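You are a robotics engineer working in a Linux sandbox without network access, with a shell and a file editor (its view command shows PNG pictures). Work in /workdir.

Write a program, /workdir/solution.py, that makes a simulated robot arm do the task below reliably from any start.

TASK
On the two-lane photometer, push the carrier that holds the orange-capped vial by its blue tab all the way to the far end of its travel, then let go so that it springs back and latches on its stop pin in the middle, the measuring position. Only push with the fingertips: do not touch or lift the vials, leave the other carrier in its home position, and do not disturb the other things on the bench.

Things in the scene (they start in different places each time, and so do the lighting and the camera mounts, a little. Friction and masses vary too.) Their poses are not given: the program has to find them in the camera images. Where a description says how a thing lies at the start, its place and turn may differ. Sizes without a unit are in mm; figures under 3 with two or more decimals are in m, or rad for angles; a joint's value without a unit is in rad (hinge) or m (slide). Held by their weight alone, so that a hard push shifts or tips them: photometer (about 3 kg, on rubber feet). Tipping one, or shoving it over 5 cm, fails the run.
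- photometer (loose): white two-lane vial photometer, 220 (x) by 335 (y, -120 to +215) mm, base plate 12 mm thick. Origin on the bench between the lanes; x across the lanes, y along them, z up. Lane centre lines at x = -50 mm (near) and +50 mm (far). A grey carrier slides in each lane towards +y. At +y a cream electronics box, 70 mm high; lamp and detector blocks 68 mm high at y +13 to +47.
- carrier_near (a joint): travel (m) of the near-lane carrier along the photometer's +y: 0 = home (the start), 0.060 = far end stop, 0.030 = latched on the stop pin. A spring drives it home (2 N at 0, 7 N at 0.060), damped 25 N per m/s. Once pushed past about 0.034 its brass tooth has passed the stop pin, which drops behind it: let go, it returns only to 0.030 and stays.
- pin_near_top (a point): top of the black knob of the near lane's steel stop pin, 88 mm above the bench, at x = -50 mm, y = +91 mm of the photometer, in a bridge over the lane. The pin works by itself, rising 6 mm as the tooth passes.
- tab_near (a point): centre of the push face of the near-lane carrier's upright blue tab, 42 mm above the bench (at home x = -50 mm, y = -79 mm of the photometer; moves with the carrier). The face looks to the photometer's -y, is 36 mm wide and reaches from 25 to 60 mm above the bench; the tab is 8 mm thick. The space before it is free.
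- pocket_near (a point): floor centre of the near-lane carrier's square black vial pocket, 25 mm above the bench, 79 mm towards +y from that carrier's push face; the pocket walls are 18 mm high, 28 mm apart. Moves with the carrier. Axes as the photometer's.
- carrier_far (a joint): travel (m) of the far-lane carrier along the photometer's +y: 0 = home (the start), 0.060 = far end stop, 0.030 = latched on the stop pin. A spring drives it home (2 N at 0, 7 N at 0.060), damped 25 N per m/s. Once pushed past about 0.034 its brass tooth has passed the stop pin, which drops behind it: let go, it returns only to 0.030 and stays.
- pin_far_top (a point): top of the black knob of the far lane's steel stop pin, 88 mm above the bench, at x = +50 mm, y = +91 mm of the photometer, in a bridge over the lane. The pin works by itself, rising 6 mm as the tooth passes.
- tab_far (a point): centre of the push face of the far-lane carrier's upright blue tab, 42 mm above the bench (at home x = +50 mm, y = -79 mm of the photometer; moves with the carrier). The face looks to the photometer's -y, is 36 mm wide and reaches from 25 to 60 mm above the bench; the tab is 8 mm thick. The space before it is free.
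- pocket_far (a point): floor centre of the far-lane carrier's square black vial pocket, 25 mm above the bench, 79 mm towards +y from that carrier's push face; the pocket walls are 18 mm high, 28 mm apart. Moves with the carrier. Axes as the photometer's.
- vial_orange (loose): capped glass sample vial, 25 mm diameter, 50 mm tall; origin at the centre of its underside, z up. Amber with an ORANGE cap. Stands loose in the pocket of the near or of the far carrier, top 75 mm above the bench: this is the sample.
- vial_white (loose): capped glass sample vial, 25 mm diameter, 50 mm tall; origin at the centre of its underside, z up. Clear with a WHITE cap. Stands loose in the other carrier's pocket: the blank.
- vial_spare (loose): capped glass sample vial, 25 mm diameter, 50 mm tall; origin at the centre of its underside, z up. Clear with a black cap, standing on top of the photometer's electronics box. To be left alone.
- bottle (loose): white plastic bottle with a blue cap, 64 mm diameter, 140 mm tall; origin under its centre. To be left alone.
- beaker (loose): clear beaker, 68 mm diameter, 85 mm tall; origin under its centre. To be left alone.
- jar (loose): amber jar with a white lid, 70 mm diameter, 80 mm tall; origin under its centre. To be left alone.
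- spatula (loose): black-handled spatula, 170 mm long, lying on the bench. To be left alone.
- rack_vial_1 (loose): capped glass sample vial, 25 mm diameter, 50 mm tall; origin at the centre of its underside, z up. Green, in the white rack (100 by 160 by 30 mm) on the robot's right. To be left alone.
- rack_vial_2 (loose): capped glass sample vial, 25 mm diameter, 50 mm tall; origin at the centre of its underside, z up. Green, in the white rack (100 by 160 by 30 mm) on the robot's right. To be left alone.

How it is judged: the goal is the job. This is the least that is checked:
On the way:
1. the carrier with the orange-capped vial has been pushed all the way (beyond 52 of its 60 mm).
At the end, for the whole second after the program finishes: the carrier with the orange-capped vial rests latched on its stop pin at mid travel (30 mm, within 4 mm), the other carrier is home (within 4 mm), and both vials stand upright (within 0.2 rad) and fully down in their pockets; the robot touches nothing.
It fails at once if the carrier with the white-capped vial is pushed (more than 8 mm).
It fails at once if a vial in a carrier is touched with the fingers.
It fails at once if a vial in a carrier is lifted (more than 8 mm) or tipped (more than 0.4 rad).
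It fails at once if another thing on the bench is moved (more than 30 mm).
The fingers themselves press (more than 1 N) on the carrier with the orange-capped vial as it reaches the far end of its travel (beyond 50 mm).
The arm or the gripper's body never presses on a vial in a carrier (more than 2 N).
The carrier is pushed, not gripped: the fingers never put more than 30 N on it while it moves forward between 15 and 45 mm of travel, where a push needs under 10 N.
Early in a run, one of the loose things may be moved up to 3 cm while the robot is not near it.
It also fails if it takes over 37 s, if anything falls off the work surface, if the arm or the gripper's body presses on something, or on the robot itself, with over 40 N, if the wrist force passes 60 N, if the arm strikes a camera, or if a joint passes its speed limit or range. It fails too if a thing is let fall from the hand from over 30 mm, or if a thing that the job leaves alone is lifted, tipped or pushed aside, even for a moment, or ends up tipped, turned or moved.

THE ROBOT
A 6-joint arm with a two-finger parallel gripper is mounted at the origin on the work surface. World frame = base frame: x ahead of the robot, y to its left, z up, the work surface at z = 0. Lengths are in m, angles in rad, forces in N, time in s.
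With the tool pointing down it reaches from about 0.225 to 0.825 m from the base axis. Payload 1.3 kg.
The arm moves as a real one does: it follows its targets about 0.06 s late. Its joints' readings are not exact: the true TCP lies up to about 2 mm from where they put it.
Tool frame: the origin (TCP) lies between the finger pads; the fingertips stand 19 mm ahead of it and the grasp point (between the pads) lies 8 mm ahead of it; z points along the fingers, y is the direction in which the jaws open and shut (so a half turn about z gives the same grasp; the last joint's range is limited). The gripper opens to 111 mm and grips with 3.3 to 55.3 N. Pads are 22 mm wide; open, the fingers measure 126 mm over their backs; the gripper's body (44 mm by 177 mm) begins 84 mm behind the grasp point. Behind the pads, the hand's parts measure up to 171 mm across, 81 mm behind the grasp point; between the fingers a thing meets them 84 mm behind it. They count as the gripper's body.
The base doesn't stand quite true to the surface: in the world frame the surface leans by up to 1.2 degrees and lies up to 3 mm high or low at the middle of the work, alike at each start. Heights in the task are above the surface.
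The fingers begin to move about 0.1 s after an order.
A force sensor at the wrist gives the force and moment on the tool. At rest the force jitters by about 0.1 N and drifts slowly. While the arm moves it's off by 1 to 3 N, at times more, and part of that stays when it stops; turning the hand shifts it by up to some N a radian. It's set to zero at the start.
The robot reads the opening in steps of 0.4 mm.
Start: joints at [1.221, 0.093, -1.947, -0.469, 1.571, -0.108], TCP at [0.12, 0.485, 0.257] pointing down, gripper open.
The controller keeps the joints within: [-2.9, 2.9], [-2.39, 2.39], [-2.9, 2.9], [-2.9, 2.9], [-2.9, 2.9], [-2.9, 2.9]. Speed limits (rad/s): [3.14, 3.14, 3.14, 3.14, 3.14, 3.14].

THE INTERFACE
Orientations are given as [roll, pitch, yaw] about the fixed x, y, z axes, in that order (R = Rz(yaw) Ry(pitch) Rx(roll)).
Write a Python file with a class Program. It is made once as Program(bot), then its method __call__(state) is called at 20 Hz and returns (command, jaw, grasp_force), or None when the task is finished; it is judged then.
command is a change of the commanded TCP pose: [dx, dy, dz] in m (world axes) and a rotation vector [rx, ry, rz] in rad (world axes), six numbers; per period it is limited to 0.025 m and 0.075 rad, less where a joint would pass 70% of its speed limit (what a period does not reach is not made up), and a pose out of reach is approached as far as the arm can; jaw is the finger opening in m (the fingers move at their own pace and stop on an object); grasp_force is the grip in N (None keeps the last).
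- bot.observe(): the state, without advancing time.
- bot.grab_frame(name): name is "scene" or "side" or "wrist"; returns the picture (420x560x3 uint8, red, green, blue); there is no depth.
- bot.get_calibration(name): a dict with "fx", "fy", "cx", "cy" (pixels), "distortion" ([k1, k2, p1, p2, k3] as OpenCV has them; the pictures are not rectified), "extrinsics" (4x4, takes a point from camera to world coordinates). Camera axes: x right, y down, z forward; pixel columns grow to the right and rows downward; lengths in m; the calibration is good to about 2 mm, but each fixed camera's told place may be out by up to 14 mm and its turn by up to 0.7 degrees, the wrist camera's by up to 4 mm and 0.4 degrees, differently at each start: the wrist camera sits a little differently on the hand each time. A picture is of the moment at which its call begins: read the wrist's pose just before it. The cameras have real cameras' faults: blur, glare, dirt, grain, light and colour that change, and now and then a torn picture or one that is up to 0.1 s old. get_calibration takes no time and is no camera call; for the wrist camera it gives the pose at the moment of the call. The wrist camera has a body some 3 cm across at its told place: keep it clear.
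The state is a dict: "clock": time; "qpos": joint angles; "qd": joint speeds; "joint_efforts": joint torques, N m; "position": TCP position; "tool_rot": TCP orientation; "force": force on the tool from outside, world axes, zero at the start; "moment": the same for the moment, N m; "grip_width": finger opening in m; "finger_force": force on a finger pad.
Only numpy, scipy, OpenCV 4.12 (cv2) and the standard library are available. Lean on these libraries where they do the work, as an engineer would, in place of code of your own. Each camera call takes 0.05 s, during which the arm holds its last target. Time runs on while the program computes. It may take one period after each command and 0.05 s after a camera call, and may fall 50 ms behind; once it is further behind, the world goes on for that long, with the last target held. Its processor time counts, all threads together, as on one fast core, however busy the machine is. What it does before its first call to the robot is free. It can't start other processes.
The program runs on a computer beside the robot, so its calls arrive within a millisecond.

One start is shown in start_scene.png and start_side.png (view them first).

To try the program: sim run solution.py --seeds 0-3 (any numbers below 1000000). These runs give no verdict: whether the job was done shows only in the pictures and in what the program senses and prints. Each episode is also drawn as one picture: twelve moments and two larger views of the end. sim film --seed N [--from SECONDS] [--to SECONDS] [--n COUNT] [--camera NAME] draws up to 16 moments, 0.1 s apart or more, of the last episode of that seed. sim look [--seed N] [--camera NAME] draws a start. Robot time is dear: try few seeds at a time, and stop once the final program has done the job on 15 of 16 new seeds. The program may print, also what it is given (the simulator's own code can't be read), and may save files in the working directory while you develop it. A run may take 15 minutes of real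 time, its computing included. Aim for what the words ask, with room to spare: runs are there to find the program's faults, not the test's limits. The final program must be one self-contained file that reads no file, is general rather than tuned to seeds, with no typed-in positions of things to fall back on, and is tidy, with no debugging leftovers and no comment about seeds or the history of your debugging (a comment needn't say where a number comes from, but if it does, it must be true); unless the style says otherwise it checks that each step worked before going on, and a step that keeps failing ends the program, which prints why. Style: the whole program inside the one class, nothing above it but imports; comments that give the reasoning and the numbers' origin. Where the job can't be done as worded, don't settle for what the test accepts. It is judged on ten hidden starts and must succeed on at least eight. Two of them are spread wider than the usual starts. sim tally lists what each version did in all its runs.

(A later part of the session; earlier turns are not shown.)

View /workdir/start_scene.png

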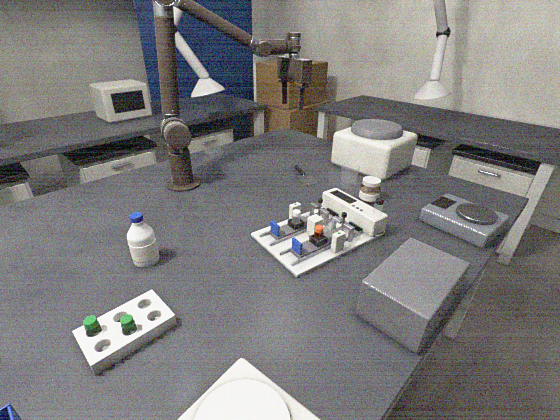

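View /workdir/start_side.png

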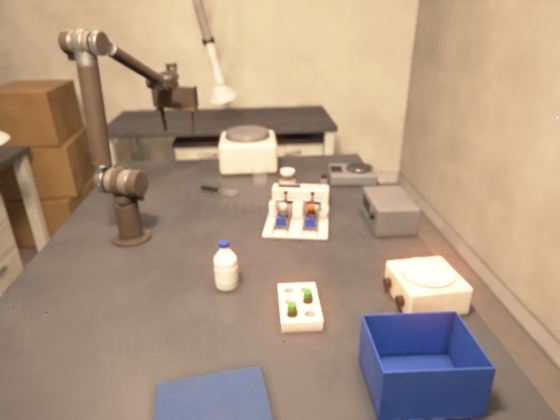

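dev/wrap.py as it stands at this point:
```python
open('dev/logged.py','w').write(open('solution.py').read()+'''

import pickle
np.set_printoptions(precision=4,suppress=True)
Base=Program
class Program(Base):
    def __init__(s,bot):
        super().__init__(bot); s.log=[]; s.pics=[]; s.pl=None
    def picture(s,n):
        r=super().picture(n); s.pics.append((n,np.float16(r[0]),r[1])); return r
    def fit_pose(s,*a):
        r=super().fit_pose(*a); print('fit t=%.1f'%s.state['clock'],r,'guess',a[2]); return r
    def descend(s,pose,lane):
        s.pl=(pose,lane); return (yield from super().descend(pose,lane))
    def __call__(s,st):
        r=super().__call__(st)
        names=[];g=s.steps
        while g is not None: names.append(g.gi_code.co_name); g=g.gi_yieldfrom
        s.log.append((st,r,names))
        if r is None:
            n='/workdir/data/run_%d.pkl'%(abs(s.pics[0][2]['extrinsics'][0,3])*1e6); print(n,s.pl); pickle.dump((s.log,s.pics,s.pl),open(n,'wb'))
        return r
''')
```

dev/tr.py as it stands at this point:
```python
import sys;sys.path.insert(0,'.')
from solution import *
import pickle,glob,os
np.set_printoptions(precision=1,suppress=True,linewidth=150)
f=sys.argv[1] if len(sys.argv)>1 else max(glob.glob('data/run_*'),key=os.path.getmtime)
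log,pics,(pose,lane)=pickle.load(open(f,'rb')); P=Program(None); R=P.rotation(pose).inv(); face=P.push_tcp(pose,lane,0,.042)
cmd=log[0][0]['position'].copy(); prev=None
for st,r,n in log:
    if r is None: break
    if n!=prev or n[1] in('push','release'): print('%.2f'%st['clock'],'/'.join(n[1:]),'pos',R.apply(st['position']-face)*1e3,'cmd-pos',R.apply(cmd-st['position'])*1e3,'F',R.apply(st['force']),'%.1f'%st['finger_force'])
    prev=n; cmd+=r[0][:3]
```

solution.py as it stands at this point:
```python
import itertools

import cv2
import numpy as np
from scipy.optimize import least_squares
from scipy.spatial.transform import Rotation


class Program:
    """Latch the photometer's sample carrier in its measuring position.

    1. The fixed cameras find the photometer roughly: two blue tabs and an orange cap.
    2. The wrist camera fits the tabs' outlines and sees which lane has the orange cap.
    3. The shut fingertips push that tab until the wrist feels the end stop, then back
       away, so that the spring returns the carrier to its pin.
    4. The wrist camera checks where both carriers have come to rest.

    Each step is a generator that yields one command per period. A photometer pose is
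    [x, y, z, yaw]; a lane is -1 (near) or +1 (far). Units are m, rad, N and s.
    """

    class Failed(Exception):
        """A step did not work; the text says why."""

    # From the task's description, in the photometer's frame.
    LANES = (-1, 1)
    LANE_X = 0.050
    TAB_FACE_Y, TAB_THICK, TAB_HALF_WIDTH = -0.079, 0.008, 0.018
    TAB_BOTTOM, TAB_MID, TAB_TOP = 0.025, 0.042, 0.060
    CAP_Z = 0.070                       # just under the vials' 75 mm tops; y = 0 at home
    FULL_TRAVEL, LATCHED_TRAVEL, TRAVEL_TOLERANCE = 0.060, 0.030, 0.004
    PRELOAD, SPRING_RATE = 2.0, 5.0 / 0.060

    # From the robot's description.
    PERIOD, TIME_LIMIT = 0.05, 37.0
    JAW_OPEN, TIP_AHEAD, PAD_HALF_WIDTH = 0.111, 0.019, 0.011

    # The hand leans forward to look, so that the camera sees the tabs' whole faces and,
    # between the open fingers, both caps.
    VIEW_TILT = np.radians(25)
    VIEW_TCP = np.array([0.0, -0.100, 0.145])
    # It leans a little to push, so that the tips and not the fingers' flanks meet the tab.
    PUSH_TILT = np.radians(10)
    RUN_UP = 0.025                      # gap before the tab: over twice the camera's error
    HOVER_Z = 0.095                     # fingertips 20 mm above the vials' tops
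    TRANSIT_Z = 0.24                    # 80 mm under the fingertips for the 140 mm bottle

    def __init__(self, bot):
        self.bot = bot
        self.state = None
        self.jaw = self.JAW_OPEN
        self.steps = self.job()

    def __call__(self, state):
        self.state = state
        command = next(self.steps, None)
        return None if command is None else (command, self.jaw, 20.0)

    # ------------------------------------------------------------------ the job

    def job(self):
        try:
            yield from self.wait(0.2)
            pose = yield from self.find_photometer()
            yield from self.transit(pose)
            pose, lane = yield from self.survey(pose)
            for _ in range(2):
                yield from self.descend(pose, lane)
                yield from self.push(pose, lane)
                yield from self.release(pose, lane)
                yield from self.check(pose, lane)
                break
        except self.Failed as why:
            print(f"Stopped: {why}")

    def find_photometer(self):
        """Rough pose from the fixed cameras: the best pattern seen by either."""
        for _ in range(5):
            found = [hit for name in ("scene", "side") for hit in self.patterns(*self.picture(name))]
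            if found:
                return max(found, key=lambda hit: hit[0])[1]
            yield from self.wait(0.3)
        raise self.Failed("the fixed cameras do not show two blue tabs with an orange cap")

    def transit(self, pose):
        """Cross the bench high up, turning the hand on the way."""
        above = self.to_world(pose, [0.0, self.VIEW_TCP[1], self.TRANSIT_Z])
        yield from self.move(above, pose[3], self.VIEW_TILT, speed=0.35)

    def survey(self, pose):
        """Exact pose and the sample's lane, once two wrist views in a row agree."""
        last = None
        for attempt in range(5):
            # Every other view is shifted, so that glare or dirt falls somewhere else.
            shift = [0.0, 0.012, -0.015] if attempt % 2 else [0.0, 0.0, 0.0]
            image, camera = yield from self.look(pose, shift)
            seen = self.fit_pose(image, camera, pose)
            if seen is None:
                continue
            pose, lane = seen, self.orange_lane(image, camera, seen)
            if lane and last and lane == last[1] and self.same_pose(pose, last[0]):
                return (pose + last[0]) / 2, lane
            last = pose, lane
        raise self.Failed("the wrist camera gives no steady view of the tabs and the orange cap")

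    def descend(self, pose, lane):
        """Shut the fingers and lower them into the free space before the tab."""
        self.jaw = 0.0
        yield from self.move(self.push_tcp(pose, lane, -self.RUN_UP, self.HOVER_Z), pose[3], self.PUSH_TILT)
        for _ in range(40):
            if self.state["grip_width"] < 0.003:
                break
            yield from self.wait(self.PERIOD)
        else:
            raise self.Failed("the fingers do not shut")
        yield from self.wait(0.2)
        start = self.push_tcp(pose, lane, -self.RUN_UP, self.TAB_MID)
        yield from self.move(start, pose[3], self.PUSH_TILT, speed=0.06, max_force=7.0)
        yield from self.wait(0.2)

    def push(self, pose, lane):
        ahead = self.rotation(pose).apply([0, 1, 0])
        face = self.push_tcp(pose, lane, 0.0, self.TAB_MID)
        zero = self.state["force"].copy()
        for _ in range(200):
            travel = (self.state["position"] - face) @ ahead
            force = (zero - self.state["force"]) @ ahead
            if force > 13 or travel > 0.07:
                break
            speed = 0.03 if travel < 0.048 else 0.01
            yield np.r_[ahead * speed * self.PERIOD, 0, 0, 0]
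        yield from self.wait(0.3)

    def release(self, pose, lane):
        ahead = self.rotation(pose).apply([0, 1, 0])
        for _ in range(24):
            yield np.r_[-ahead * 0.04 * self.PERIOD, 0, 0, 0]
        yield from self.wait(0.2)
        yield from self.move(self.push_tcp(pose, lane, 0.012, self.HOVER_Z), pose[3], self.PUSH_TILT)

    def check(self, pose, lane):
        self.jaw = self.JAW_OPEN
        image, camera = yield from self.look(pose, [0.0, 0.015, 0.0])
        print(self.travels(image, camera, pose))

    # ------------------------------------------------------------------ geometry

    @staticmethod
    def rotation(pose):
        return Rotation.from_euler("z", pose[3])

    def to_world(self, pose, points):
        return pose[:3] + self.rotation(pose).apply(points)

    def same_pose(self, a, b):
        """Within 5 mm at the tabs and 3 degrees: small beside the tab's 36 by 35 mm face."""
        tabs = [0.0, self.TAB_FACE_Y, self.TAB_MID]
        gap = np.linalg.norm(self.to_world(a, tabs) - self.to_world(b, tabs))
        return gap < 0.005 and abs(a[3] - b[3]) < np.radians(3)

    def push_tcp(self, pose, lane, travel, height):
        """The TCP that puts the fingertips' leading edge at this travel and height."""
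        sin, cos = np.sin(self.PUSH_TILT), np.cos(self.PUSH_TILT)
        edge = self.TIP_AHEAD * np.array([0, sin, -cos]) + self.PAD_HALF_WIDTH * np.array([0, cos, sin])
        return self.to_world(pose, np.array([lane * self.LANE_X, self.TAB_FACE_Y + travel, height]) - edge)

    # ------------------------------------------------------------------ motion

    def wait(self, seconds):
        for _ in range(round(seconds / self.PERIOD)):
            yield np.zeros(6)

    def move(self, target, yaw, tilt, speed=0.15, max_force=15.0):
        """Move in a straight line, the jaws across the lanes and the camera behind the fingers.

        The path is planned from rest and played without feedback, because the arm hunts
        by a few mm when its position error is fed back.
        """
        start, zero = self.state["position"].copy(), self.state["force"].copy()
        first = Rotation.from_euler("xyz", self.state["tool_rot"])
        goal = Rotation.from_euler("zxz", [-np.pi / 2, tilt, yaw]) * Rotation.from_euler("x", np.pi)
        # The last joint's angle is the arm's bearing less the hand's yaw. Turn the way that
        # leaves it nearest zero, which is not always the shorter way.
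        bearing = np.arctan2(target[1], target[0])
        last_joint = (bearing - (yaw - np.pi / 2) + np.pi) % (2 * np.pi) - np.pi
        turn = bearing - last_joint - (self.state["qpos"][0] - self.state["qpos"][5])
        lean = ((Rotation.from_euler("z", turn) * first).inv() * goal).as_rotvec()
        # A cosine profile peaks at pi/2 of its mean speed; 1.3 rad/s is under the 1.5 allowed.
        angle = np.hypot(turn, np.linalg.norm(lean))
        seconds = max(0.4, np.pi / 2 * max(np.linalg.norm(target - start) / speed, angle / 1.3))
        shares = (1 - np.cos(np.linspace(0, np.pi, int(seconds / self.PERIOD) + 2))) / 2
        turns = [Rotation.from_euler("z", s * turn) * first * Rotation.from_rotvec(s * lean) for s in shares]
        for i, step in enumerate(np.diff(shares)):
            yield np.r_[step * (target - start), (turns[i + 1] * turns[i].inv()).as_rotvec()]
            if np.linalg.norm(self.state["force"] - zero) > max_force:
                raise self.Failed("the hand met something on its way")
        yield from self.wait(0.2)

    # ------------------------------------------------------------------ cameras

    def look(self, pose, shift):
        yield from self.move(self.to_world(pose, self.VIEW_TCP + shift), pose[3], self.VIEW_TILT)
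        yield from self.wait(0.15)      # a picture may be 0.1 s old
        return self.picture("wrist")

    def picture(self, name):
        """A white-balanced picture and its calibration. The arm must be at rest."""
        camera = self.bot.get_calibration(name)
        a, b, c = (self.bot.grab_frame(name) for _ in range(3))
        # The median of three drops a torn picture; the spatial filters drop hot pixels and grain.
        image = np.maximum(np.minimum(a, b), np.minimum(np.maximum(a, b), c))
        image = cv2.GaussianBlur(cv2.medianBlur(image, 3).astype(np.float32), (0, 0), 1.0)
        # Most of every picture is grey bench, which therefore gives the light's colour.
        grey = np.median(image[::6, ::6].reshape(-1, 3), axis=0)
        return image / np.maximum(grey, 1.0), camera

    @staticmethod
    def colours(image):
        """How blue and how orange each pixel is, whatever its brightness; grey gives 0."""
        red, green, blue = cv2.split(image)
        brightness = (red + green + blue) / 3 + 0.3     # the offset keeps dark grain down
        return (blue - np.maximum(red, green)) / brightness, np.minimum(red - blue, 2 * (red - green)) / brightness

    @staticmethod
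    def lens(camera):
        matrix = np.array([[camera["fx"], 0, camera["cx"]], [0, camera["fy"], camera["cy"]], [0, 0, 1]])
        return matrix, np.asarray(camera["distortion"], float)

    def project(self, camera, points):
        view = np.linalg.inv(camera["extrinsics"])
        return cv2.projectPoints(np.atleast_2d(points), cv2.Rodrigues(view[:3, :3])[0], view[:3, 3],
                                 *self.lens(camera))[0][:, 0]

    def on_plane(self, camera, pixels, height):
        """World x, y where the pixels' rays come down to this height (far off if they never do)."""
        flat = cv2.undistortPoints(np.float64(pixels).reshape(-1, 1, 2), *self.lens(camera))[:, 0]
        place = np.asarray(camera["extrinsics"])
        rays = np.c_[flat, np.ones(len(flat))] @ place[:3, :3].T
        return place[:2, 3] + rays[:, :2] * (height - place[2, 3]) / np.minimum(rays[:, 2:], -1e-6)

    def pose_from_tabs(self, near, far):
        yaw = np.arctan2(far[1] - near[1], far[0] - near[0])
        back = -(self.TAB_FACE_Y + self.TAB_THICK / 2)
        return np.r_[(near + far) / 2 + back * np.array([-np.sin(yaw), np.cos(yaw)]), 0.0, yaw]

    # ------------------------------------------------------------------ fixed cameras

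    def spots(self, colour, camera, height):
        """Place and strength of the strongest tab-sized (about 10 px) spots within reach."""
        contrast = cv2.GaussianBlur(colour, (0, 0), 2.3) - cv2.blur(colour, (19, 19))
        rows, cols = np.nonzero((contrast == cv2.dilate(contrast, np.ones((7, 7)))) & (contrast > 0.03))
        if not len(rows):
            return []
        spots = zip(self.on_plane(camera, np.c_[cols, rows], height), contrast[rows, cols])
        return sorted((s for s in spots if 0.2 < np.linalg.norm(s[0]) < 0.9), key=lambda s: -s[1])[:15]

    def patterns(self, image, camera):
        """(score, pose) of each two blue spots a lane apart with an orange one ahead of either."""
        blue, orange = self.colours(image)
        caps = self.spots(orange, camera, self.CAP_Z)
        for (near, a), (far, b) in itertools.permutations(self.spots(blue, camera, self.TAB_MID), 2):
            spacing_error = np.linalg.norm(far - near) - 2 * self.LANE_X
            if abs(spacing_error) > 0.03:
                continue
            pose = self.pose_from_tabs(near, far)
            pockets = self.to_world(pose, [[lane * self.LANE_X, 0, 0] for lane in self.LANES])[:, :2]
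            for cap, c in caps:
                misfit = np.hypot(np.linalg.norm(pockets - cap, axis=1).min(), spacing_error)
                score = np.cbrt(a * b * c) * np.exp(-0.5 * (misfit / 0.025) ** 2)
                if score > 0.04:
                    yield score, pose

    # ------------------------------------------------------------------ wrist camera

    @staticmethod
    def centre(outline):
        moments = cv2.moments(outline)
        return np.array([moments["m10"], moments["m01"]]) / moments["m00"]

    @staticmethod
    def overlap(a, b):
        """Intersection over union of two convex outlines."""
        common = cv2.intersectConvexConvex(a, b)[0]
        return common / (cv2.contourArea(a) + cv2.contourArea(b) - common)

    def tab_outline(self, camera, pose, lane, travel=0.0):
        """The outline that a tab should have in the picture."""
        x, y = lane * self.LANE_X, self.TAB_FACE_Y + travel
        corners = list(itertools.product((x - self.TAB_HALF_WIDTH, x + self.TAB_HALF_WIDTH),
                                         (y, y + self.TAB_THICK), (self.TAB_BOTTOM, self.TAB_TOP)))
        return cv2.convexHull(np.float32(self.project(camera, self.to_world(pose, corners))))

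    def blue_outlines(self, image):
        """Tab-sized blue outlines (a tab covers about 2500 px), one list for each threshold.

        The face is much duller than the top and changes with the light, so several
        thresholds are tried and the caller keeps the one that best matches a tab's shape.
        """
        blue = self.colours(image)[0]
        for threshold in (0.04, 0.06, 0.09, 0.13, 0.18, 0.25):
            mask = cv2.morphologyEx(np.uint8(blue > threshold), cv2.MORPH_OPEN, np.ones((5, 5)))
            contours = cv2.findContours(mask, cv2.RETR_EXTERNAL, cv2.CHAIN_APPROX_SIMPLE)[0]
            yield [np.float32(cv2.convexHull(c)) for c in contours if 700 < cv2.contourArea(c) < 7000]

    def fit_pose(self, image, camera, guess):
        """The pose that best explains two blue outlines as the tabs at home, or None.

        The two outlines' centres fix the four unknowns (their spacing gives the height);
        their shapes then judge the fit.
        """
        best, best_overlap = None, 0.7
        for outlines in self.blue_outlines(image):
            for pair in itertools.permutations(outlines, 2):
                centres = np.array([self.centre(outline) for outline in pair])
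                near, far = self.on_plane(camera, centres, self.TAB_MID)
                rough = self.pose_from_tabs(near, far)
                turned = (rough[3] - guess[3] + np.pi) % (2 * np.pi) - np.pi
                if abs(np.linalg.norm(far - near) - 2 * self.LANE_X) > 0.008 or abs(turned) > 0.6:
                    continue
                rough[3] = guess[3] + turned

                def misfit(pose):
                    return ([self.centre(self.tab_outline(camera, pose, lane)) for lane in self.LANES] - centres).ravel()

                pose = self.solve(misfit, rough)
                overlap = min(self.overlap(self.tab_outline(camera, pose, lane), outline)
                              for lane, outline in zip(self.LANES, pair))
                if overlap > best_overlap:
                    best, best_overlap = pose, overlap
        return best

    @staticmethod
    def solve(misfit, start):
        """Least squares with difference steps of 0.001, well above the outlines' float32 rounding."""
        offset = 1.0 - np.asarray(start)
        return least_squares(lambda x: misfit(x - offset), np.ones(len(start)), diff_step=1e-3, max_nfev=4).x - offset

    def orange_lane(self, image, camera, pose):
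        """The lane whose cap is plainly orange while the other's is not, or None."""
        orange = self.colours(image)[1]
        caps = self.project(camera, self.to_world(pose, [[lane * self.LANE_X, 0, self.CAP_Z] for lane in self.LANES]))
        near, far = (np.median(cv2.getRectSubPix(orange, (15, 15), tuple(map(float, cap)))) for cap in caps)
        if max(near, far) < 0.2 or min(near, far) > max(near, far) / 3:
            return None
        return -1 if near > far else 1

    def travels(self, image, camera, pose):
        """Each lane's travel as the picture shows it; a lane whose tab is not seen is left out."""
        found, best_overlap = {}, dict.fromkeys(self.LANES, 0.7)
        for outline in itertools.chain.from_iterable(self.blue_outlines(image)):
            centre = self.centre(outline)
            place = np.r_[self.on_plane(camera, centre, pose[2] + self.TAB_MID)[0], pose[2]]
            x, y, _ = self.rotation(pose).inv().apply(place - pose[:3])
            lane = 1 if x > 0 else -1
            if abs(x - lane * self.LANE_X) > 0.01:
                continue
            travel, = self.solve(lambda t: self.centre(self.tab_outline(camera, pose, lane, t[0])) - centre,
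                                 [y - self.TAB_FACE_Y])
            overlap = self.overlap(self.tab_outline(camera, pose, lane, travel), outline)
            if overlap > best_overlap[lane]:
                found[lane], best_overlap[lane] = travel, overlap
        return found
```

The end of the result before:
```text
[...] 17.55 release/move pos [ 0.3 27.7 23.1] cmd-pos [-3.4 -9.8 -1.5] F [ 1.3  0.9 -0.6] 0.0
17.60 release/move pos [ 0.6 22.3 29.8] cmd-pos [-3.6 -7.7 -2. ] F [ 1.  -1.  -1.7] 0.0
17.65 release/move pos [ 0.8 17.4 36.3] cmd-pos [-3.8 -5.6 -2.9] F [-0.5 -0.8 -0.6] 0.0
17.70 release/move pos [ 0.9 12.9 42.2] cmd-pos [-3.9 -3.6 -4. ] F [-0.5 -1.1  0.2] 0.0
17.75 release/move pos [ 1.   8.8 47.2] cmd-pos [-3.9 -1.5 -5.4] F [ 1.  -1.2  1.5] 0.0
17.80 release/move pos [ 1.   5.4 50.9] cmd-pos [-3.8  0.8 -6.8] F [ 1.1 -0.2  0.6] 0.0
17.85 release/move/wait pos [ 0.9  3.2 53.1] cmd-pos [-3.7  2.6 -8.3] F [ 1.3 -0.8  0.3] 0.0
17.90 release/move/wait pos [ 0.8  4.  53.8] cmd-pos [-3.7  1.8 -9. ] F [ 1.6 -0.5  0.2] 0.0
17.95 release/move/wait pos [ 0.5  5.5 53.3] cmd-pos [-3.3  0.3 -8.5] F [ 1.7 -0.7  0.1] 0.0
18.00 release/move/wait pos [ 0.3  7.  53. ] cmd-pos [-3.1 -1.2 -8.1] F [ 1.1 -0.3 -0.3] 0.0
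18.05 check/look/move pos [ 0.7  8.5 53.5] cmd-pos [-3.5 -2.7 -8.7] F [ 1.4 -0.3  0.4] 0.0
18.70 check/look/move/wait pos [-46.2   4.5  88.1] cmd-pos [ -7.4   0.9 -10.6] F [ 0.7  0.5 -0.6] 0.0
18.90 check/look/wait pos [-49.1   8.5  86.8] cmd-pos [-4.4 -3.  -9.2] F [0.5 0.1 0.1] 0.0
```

```bash
cd /workdir; sim film --seed 10 --from 9.5 --to 18 --n 8 --camera wrist; cat > dev/pv.py <<'E'
import sys;sys.path.insert(0,'.')
from solution import *
import pickle,glob,os
n=int(sys.argv[1]); rows=[]
for f in sorted(glob.glob('data/run_*'),key=os.path.getmtime)[-n:]:
    log,pics,pl=pickle.load(open(f,'rb')); P=Program(None); w=[p for p in pics if p[0]=='wrist']; r=[]
    for k,(nm,im,c) in enumerate([w[-2],w[-1]]):
        im=np.float32(im); v=np.uint8(np.clip(im[...,::-1]*75,0,255)).copy()
        if pl:
            for l in(-1,1): cv2.polylines(v,[np.int32(P.tab_outline(c,pl[0],l,.03*(k and l==pl[1]))+.5)],True,(0,255,0))
        r.append(v[100:410,60:500])
    rows.append(np.hstack(r))
if len(rows)%2: rows.append(rows[0]*0)
cv2.imwrite('pics/pv.png',np.vstack([np.hstack(rows[i:i+2]) for i in range(0,len(rows),2)]))
E
python3 dev/pv.py 1; ls pics
```

View /workdir/pics/pv.png

View /workdir/pics/film_4_10.png

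```text
picture: /workdir/pics/part_0_10.png
f.png
film_2_1.png
film_3_10.png
film_4_10.png
look_1.png
look_2.png
look_3.png
look_4.png
m_scene.png
m_side.png
part_0_10.png
pv.png
w.png
```

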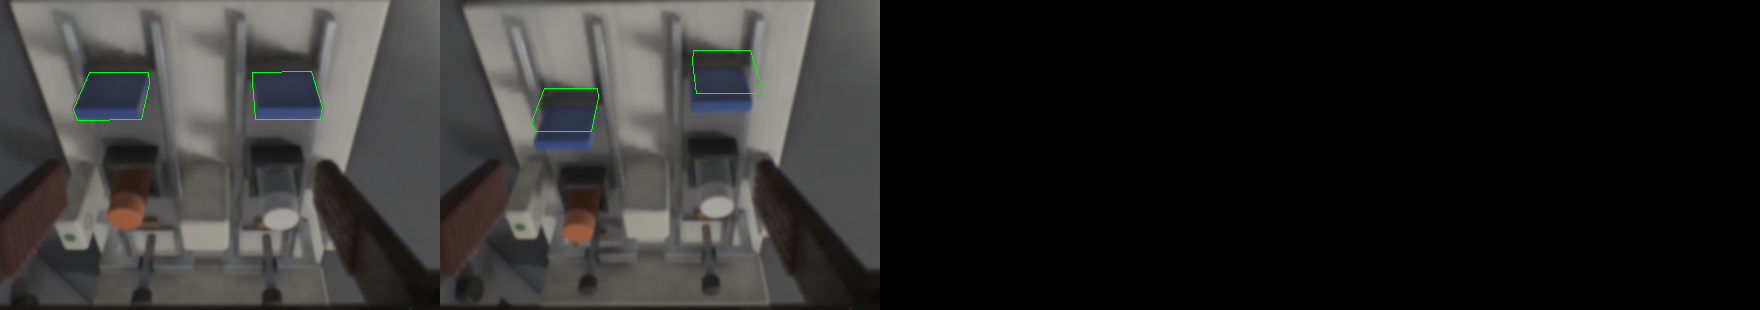

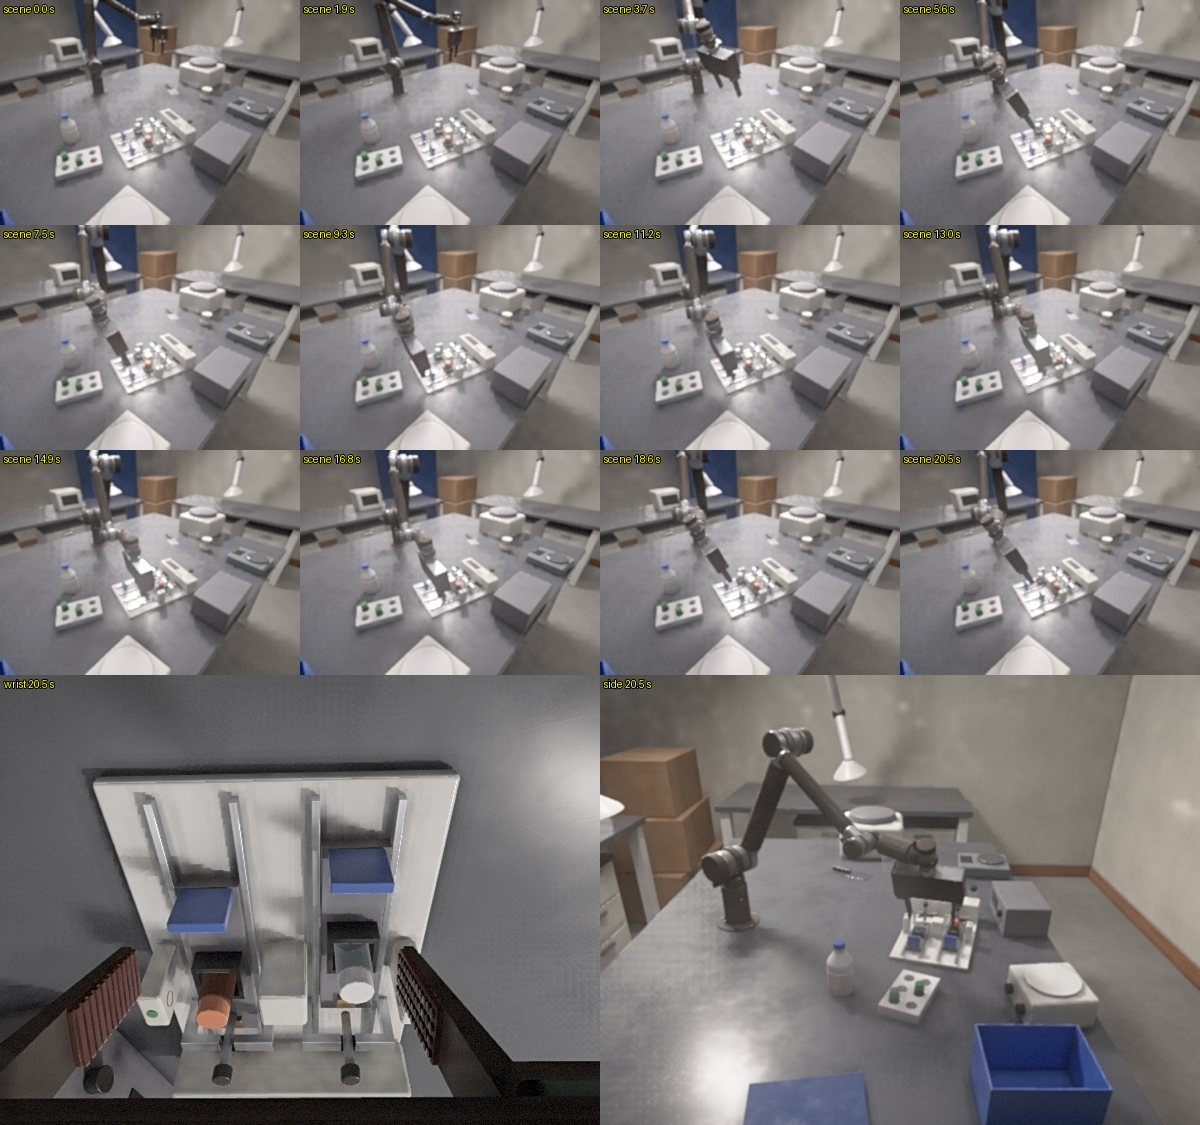

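```bash
cd /workdir; python3 - <<'E'
s=open('solution.py').read()
a=s.index("    def job(self):"); b=s.index("    # ------------------------------------------------------------------ geometry")
s=s[:a]+'''    def job(self):
        try:
            yield from self.wait(0.2)
            pose = yield from self.find_photometer()
            above = self.to_world(pose, [0.0, self.VIEW_TCP[1], self.TRANSIT_Z])
            yield from self.move(above, pose[3], self.VIEW_TILT, speed=0.4)
            while True:
                pose, lane = yield from self.survey(pose)
                fault = None
                try:
                    yield from self.descend(pose, lane)
                    yield from self.push(pose, lane)
                except self.Failed as why:
                    fault = str(why)
                yield from self.let_go(pose, lane)
                sample, blank = yield from self.inspect(pose, lane)
                # The blank is the reference: the difference holds even if the photometer has slid.
                travel = sample - blank
                report = f"the sample is seen at {1e3 * sample:.1f} mm, the blank at {1e3 * blank:.1f} mm"
                if not fault and abs(travel - self.LATCHED_TRAVEL) < self.TRAVEL_TOLERANCE:
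                    print(f"Latched after a full push: {report}")
                    return
                fault = f"{fault or 'the carrier is not latched'}; {report}"
                # A new try starts from both carriers at home, and takes about 15 s.
                if abs(travel) > self.TRAVEL_TOLERANCE or self.state["clock"] > self.TIME_LIMIT - 16:
                    raise self.Failed(fault)
                print(f"Trying again: {fault}")
        except self.Failed as why:
            print(f"Stopped: {why}")

    def find_photometer(self):
        for _ in range(5):
            pose = self.rough_pose()
            if pose is not None:
                return pose
            yield from self.wait(0.3)
        raise self.Failed("the fixed cameras do not show two blue tabs with an orange cap")

    def survey(self, pose):
        """Exact pose and the sample's lane, once two successive sightings agree.

        Agreement also shows that the photometer has not been moved in between.
        """
        last = None
        for shift in self.VIEW_SHIFTS:
            image, camera = yield from self.look(pose, shift)
            seen = self.fit_pose(image, camera, pose)
            if seen is None:
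                rough = self.rough_pose() if last is None else None
                pose = pose if rough is None else rough
                continue
            pose, lane = seen, self.orange_lane(image, camera, seen)
            if lane and last and lane == last[1] and self.same_pose(pose, last[0]):
                return (pose + last[0]) / 2, lane
            last = pose, lane
        raise self.Failed("the wrist camera gives no steady view of the tabs and the orange cap")

    def descend(self, pose, lane):
        """Shut the fingers and lower them into the free space before the tab."""
        self.jaw = 0.0
        yield from self.move(self.push_tcp(pose, lane, -self.RUN_UP, self.HOVER_Z), pose[3], self.PUSH_TILT)
        deadline = self.state["clock"] + 2.0
        while self.state["grip_width"] > 0.003:
            if self.state["clock"] > deadline:
                raise self.Failed("the fingers do not shut")
            yield from self.wait(self.PERIOD)
        yield from self.wait(0.15)
        start = self.push_tcp(pose, lane, -self.RUN_UP, self.TAB_MID)
        yield from self.move(start, pose[3], self.PUSH_TILT, speed=0.07, max_force=7.0)
        yield from self.wait(0.15)
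        if np.linalg.norm(self.state["position"] - start) > 0.008:
            raise self.Failed("the fingertips did not arrive before the tab")

    def push(self, pose, lane):
        """Push the tab to its end stop, and no harder than it takes to feel the stop.

        The spring needs 7 N there, and the whole photometer was measured to slide at 11 N.
        A fixed force limit between the two would be lost in the wrist sensor's 1 to 3 N
        error, so the stop is known by the hand stalling while the force climbs above what
        the spring needed just before.
        """
        axes = self.rotation(pose)
        face = self.push_tcp(pose, lane, 0.0, self.TAB_MID)
        zero = self.state["force"].copy()

        def feel():
            """Distance past the tab's face as seen, and the force put on it, in the lane's axes."""
            return axes.inv().apply(self.state["position"] - face)[1], axes.inv().apply(zero - self.state["force"])

        # Touch the tab: travel counted from here is free of the camera's error. The pads feel
        # the spring's 2 N preload cleanly; the wrist, above its error, is the second witness.
        deadline = self.state["clock"] + 4.0
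        while self.state["finger_force"] < self.PAD_TOUCH and feel()[1][1] < 4.0:
            if feel()[0] > 0.015 or self.state["clock"] > deadline:
                raise self.Failed("the fingertips did not meet the tab")
            yield self.step(axes.apply([0.0, 0.018, 0.0]))
        home = feel()[0]

        travels, loads, given = [], [], np.zeros(3)
        deadline = self.state["clock"] + 7.0
        while self.state["clock"] < deadline:
            place, force = feel()
            travel = place - home
            travels.append(travel)
            # Two measures of the push; each of the two pads reads half of it.
            loads.append([force[1], 2 * self.state["finger_force"]])
            near_end = travel > self.FULL_TRAVEL - 0.004
            if near_end:
                spring = np.median([load for load, x in zip(loads, travels) if x > self.SLOW_FROM], axis=0)
                stalled = travel - travels[-3] < 0.0002
                if stalled and (loads[-1] - spring).max() > 0.9:
                    return
            # Beyond its travel the carrier is on its stop and the photometer itself is giving way.
            if travel > self.FULL_TRAVEL + 0.003:
                return
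            if np.mean(loads[-2:], axis=0)[0] > self.MAX_PUSH:
                raise self.Failed(f"the carrier is blocked at {1e3 * travel:.0f} mm")
            # Sideways and upward friction at the tips helps the photometer slide, so give way
            # to it: 3 mm/s per N, by 4 mm at most, which keeps the tips well on the tab.
            give = np.clip(given - 0.003 * self.PERIOD * force * [1, 0, 1], -0.004, 0.004) - given
            given += give
            speed = 0.03 if travel < self.SLOW_FROM else 0.008
            yield self.step(axes.apply(give / self.PERIOD + [0.0, speed, 0.0]))
        raise self.Failed("the end stop was not reached in time")

    def let_go(self, pose, lane):
        """Back away until the carrier no longer follows, then lift the fingers clear.

        At 60 mm/s the spring brings the carrier to its pin at a third of its free speed
        (4.5 N against 25 N per m/s), which spares the loose vial the jolt.
        """
        ahead = self.rotation(pose).apply([0.0, 1.0, 0.0])
        face = self.push_tcp(pose, lane, 0.0, self.TAB_MID)
        deadline = self.state["clock"] + 2.5
        while self.state["clock"] < deadline:
            place = (self.state["position"] - face) @ ahead
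            if place < -0.015 or (place < 0.018 and self.state["finger_force"] < self.PAD_TOUCH):
                break
            yield self.step(-0.06 * ahead)
        yield from self.wait(0.15)
        yield from self.move(self.push_tcp(pose, lane, place - 0.005, self.HOVER_Z), pose[3], self.PUSH_TILT)

    def inspect(self, pose, lane):
        """Travel of the sample's carrier and of the blank's, seen from well clear of both."""
        self.jaw = self.JAW_OPEN
        for shift in self.VIEW_SHIFTS[:3]:
            # Half the latched travel further on, to keep the latched tab clear of the fingers.
            image, camera = yield from self.look(pose, shift + [0.0, self.LATCHED_TRAVEL / 2, 0.0])
            travels = self.travels(image, camera, pose)
            if len(travels) == 2:
                return travels[lane], travels[-lane]
        raise self.Failed("the tabs cannot be seen, so the result is not checked")

'''+s[b:]
s=s.replace('''    PRELOAD, SPRING_RATE = 2.0, 5.0 / 0.060
''','')
s=s.replace('''    VIEW_TCP = np.array([0.0, -0.100, 0.145])
''','''    VIEW_TCP = np.array([0.0, -0.100, 0.145])
    # Each look is from a new place, so that glare, dirt or a finger covers something else.
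    # The first is higher, to take in the fixed cameras' error of a few cm.
    VIEW_SHIFTS = np.array([[0.0, 0.0, 0.025], [0.0, 0.0, 0.0], [0.015, 0.015, 0.05],
                            [0.0, 0.012, -0.01], [-0.015, 0.01, 0.03], [0.0, -0.01, 0.01]])
''')
s=s.replace('''    RUN_UP = 0.025                      # gap before the tab: over twice the camera's error
''','''    RUN_UP = 0.020                      # gap before the tab: camera and arm may err by 8 mm
    SLOW_FROM = 0.052                   # travel from which the push creeps up to the end stop
    PAD_TOUCH = 0.3                     # a pad reads 0 when free and about 1 N on the preload
    MAX_PUSH = 12.0                     # spring 7 N, damping 1 N, sensor error 3 N, and 1 N spare
''')
s=s.replace("# 80 mm under the fingertips for the 140 mm bottle","# fingertips 80 mm above the 140 mm bottle")
s=s.replace('''    def move(self, target''','''    def step(self, velocity):
        return np.r_[velocity * self.PERIOD, np.zeros(3)]

    def move(self, target''')
s=s.replace("1.3 rad/s is under the 1.5 allowed","1.4 rad/s is under the 1.5 allowed").replace("angle / 1.3","angle / 1.4")
s=s.replace('''    def spots(self''','''    def rough_pose(self):
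        """The best pattern in either fixed camera, or None; one that both show counts for more."""
        scene, side = (list(self.patterns(*self.picture(name))) for name in ("scene", "side"))
        best, best_score = None, 0.0
        for own, other in ((scene, side), (side, scene)):
            for score, pose in own:
                support = [s for s, p in other
                           if np.linalg.norm(p[:2] - pose[:2]) < 0.08 and np.cos(p[3] - pose[3]) > 0.9]
                score += max(support, default=0.0) / 2
                if score > best_score:
                    best, best_score = pose, score
        return best

    def spots(self''')
s=s.replace("until the wrist feels the end stop","until they feel the end stop")
open('solution.py','w').write(s)
E
python3 dev/wrap.py; sim run dev/logged.py --seeds 10; python3 dev/tr.py | awk 'NR>14' | head -170
```

```text
seed 10: ran (17.85 s)
  peaks (forces smoothed over 0.04 s; joint_speed as a share of its limit): {'wrist_N': 8.11, 'joint_speed': 0.32}
  printed:
    fit t=5.5 [ 0.6144 -0.1298 -0.0049 -0.2977] guess [ 0.6041 -0.0978  0.     -0.2905]
    fit t=6.5 [ 0.6148 -0.1299 -0.0031 -0.3   ] guess [ 0.6144 -0.1298 -0.0049 -0.2977]
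    Latched after a full push: the sample is seen at 28.3 mm, the blank at -1.0 mm
    /workdir/data/run_1054238.pkl (array([ 0.6146, -0.1299, -0.004 , -0.2988]), 1)
seed 10 drawn, picture: /workdir/pics/film_5_10.png
1 run
9.15 descend/descend/wait pos [ -0.1 -20.3  -0.3] cmd-pos [-3.3 -1.3 -7.9] F [ 1.  -0.1  0.2] 0.0
9.30 push pos [ -0.1 -19.8  -0.3] cmd-pos [-3.4 -1.8 -7.9] F [ 1.1 -0.4 -0.2] 0.0
9.35 push pos [ -0.1 -19.6  -0.3] cmd-pos [-3.4 -1.1 -7.9] F [ 1.1 -0.5 -0.4] 0.0
9.40 push pos [  0.  -19.1  -0.2] cmd-pos [-3.4 -0.7 -7.9] F [ 1.  -0.6 -0. ] 0.0
9.45 push pos [ -0.  -18.3  -0.3] cmd-pos [-3.4 -0.6 -7.9] F [ 1.1 -0.5 -0.4] 0.0
9.50 push pos [ -0.2 -17.   -0.7] cmd-pos [-3.2 -1.  -7.5] F [ 1.1 -0.7 -0.3] 0.0
9.55 push pos [ -0.3 -15.8  -0.9] cmd-pos [-3.1 -1.3 -7.3] F [ 0.5  0.1 -0.4] 0.0
9.60 push pos [ -0.3 -14.7  -0.9] cmd-pos [-3.2 -1.5 -7.3] F [ 0.9  0.1 -0.2] 0.0
9.65 push pos [ -0.3 -13.9  -0.9] cmd-pos [-3.2 -1.4 -7.3] F [ 0.6  0.3 -0.3] 0.0
9.70 push pos [ -0.3 -13.1  -1.1] cmd-pos [-3.1 -1.3 -7.1] F [ 0.7 -0.1 -0.1] 0.0
9.75 push pos [ -0.3 -12.2  -1.1] cmd-pos [-3.1 -1.3 -7. ] F [ 1.  -0.2  0.1] 0.0
9.80 push pos [ -0.3 -11.3  -1.2] cmd-pos [-3.1 -1.3 -7. ] F [ 0.6 -0.6  0.2] 0.0
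9.85 push pos [ -0.4 -10.5  -1.3] cmd-pos [-3.1 -1.2 -6.9] F [ 0.5 -0.1  0.2] 0.0
9.90 push pos [-0.4 -9.6 -1.4] cmd-pos [-3.  -1.1 -6.8] F [0.8 0.2 0. ] 0.0
9.95 push pos [-0.4 -8.8 -1.5] cmd-pos [-3.  -1.1 -6.7] F [ 0.6 -0.1 -0. ] 0.0
10.00 push pos [-0.4 -7.9 -1.5] cmd-pos [-3.  -1.1 -6.6] F [ 0.3 -0.  -0.2] 0.0
10.05 push pos [-0.4 -7.  -1.6] cmd-pos [-3.  -1.1 -6.6] F [ 0.3 -0.2 -0.4] 0.0
10.10 push pos [-0.5 -6.1 -1.7] cmd-pos [-3.  -1.  -6.5] F [ 0.4 -0.3  0. ] 0.0
10.15 push pos [-0.5 -5.2 -1.8] cmd-pos [-3.  -1.1 -6.4] F [ 0.7 -0.3  0.2] 0.0
10.20 push pos [-0.5 -4.9 -1.8] cmd-pos [-3.  -0.4 -6.4] F [ 0.7 -1.   0.1] 0.5
10.25 push pos [-0.5 -5.  -1.8] cmd-pos [-3.   1.1 -6.3] F [ 0.6 -1.3  0.5] 0.4
10.30 push pos [-0.6 -5.1 -1.9] cmd-pos [-3.   2.8 -6.2] F [ 0.9 -0.2  0.5] 0.1
10.35 push pos [-1.  -5.3 -2.2] cmd-pos [-2.6  4.5 -5.7] F [ 1.2 -0.2 -0.3] 0.0
10.40 push pos [-1.3 -5.1 -2.7] cmd-pos [-2.2  5.7 -5.2] F [ 1.4 -0.6 -0.1] 0.3
10.45 push pos [-1.2 -4.6 -2.5] cmd-pos [-2.3  6.7 -5.4] F [ 1.  -3.4 -0.7] 1.4
10.50 push pos [-1.2 -3.3 -2.6] cmd-pos [-2.3  6.9 -5.3] F [ 0.5 -3.7  0.8] 1.5
10.55 push pos [-1.2 -1.8 -2.6] cmd-pos [-2.4  6.9 -5.2] F [-0.1 -4.1  1.4] 1.8
10.60 push pos [-1.3  0.4 -2.5] cmd-pos [-2.5  6.3 -5.1] F [ 0.7 -4.3 -0.1] 1.9
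10.65 push pos [-1.4  2.6 -2.4] cmd-pos [-2.5  5.5 -5.1] F [ 0.8 -4.3 -1. ] 2.0
10.70 push pos [-1.4  4.8 -2.4] cmd-pos [-2.4  4.8 -5.3] F [ 1.1 -4.5 -1.4] 2.5
10.75 push pos [-1.5  6.4 -2.3] cmd-pos [-2.4  4.7 -5.5] F [ 1.6 -5.7 -0.4] 2.7
10.80 push pos [-1.5  8.2 -2.3] cmd-pos [-2.3  4.4 -5.6] F [ 1.7 -5.  -0.7] 2.6
10.85 push pos [-1.5  9.8 -2.3] cmd-pos [-2.2  4.3 -5.7] F [ 0.9 -5.5 -1.5] 2.9
10.90 push pos [-1.5 11.3 -2.3] cmd-pos [-2.2  4.3 -5.8] F [ 0.4 -5.4 -0.8] 2.8
10.95 push pos [-1.5 12.6 -2.3] cmd-pos [-2.3  4.5 -5.9] F [ 0.6 -5.  -1. ] 3.0
11.00 push pos [-1.5 14.  -2.3] cmd-pos [-2.4  4.6 -6. ] F [-0.1 -5.  -0.2] 2.9
11.05 push pos [-1.6 15.1 -2.3] cmd-pos [-2.5  5.  -6. ] F [-0.1 -6.2 -0.4] 3.1
11.10 push pos [-1.6 16.4 -2.2] cmd-pos [-2.6  5.2 -6.1] F [ 0.5 -6.2 -0.3] 3.0
11.15 push pos [-1.7 18.1 -2.2] cmd-pos [-2.7  5.  -6.1] F [ 1.6 -6.  -0.3] 2.9
11.20 push pos [-1.7 20.2 -2.2] cmd-pos [-2.6  4.4 -6.1] F [ 1.  -5.3 -1. ] 2.6
11.25 push pos [-1.7 22.3 -2.2] cmd-pos [-2.6  3.9 -6.2] F [ 0.9 -4.9 -0.7] 2.6
11.30 push pos [-1.8 24.7 -2.3] cmd-pos [-2.5  2.9 -6.3] F [ 0.8 -4.3 -0.5] 2.4
11.35 push pos [-1.8 26.  -2.2] cmd-pos [-2.6  3.1 -6.4] F [ 0.2 -5.5  0.1] 2.7
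11.40 push pos [-1.8 27.3 -2.3] cmd-pos [-2.7  3.3 -6.2] F [-0.  -5.3  0.5] 2.7
11.45 push pos [-1.9 28.6 -2.2] cmd-pos [-2.8  3.5 -6.3] F [ 1.  -5.7 -1.3] 2.9
11.50 push pos [-1.9 30.  -2.1] cmd-pos [-2.7  3.6 -6.4] F [ 1.4 -5.9 -0.9] 2.9
11.55 push pos [-1.9 31.4 -2.1] cmd-pos [-2.7  3.8 -6.5] F [ 0.7 -5.3 -0.7] 2.9
11.60 push pos [-1.9 32.7 -2.1] cmd-pos [-2.7  3.9 -6.6] F [ 1.  -6.1 -0.1] 3.0
11.65 push pos [-2.  34.  -2.1] cmd-pos [-2.7  4.1 -6.6] F [ 0.4 -6.  -0.3] 3.0
11.70 push pos [-2.  35.3 -2.1] cmd-pos [-2.8  4.3 -6.6] F [ 0.1 -6.5  0. ] 3.1
11.75 push pos [-2.  36.7 -2.1] cmd-pos [-2.9  4.4 -6.5] F [-0.1 -6.2  0.4] 3.1
11.80 push pos [-2.1 38.  -2.1] cmd-pos [-3.   4.7 -6.5] F [ 1.  -6.2 -0.7] 3.2
11.85 push pos [-2.1 39.3 -2. ] cmd-pos [-3.   4.8 -6.6] F [ 1.1 -6.7 -0.9] 3.2
11.90 push pos [-2.2 40.6 -2. ] cmd-pos [-2.9  5.  -6.7] F [ 0.9 -6.8 -0.7] 3.3
11.95 push pos [-2.2 41.9 -2. ] cmd-pos [-3.   5.2 -6.8] F [ 1.1 -6.8 -0.2] 3.3
12.00 push pos [-2.2 43.2 -2. ] cmd-pos [-2.9  5.4 -6.8] F [ 0.9 -7.  -0.5] 3.4
12.05 push pos [-2.2 44.5 -2. ] cmd-pos [-2.9  5.6 -6.8] F [ 0.6 -6.6 -0.4] 3.4
12.10 push pos [-2.2 45.8 -2. ] cmd-pos [-3.   5.8 -6.9] F [ 0.6 -6.9  0.2] 3.5
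12.15 push pos [-2.2 47.2 -2. ] cmd-pos [-3.   5.9 -6.8] F [ 0.9 -7.   0.7] 3.5
12.20 push pos [-2.3 48.5 -2. ] cmd-pos [-3.   5.  -6.7] F [ 0.9 -7.5  0.9] 3.6
12.25 push pos [-2.3 49.5 -2. ] cmd-pos [-3.   4.4 -6.5] F [ 0.9 -7.1  0.2] 3.4
12.30 push pos [-2.4 49.9 -1.9] cmd-pos [-3.   4.4 -6.5] F [ 1.4 -7.2 -1. ] 3.4
12.35 push pos [-2.4 50.2 -1.9] cmd-pos [-2.9  4.5 -6.7] F [ 1.8 -7.  -0.9] 3.4
12.40 push pos [-2.4 50.5 -1.9] cmd-pos [-2.8  4.6 -6.8] F [ 1.5 -7.3 -0.5] 3.4
12.45 push pos [-2.4 50.9 -1.9] cmd-pos [-2.8  4.6 -6.8] F [ 1.3 -7.3 -0.5] 3.4
12.50 push pos [-2.4 51.2 -1.9] cmd-pos [-2.7  4.7 -6.9] F [ 1.  -7.3 -0.5] 3.5
12.55 push pos [-2.4 51.6 -1.9] cmd-pos [-2.7  4.7 -6.9] F [ 0.8 -7.4 -0.7] 3.5
12.60 push pos [-2.4 51.9 -1.9] cmd-pos [-2.8  4.8 -7. ] F [ 0.8 -7.  -0.6] 3.5
12.65 push pos [-2.4 52.3 -1.9] cmd-pos [-2.8  4.9 -7. ] F [ 0.9 -7.1 -0.8] 3.5
12.70 push pos [-2.4 52.6 -1.9] cmd-pos [-2.9  4.9 -7.1] F [ 0.7 -7.2 -0.6] 3.5
12.75 push pos [-2.4 52.9 -1.9] cmd-pos [-2.9  5.  -7.2] F [ 0.5 -7.2 -0.3] 3.5
12.80 push pos [-2.4 53.3 -1.9] cmd-pos [-3.   5.  -7.2] F [ 1.  -7.  -0.3] 3.5
12.85 push pos [-2.4 53.7 -1.9] cmd-pos [-3.   5.1 -7.2] F [ 0.9 -7.4 -0.2] 3.6
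12.90 push pos [-2.4 54.  -1.9] cmd-pos [-3.   5.1 -7.2] F [ 0.8 -7.1 -0. ] 3.6
12.95 push pos [-2.4 54.4 -1.9] cmd-pos [-3.   5.1 -7.2] F [ 1.  -7.2  0.1] 3.6
13.00 push pos [-2.4 54.7 -1.9] cmd-pos [-3.   5.2 -7.1] F [ 0.8 -7.3 -0.1] 3.6
13.05 push pos [-2.4 55.1 -1.9] cmd-pos [-3.   5.2 -7.1] F [ 0.5 -7.4 -0.1] 3.6
13.10 push pos [-2.4 55.4 -1.9] cmd-pos [-3.1  5.3 -7.1] F [ 0.6 -7.4 -0.1] 3.6
13.15 push pos [-2.5 55.6 -1.9] cmd-pos [-3.2  5.5 -7.1] F [ 0.5 -7.5  0.1] 3.8
13.20 push pos [-2.5 55.6 -1.9] cmd-pos [-3.3  5.9 -7. ] F [ 0.5 -7.8  0.4] 3.9
13.25 let_go pos [-2.5 55.6 -1.9] cmd-pos [-3.3  6.3 -6.9] F [ 0.8 -8.   0.4] 4.0
14.25 let_go/wait pos [-3.2 17.5 -1.3] cmd-pos [ -2.6 -15.6  -7.5] F [ 1.5  0.2 -0.3] 0.0
14.40 let_go/move pos [-2.8  6.1 -0.7] cmd-pos [-3.  -4.2 -8.1] F [-0.2 -0.1 -0.2] 0.0
15.00 let_go/move/wait pos [ 1.1 10.8 53. ] cmd-pos [-4.1 -2.6 -8.2] F [1.2 0.2 0. ] 0.0
15.20 inspect/look/move pos [ 0.6 10.7 53.6] cmd-pos [-3.6 -2.5 -8.7] F [1.  0.4 0.3] 0.0
16.05 inspect/look/move/wait pos [-48.    6.2 112.1] cmd-pos [-5.6 -0.6 -9.6] F [1.2 0.3 0.8] 0.0
16.25 inspect/look/wait pos [-50.1   3.2 111.1] cmd-pos [-3.5  2.4 -8.6] F [ 1.2 -0.4  0.2] 0.0
```

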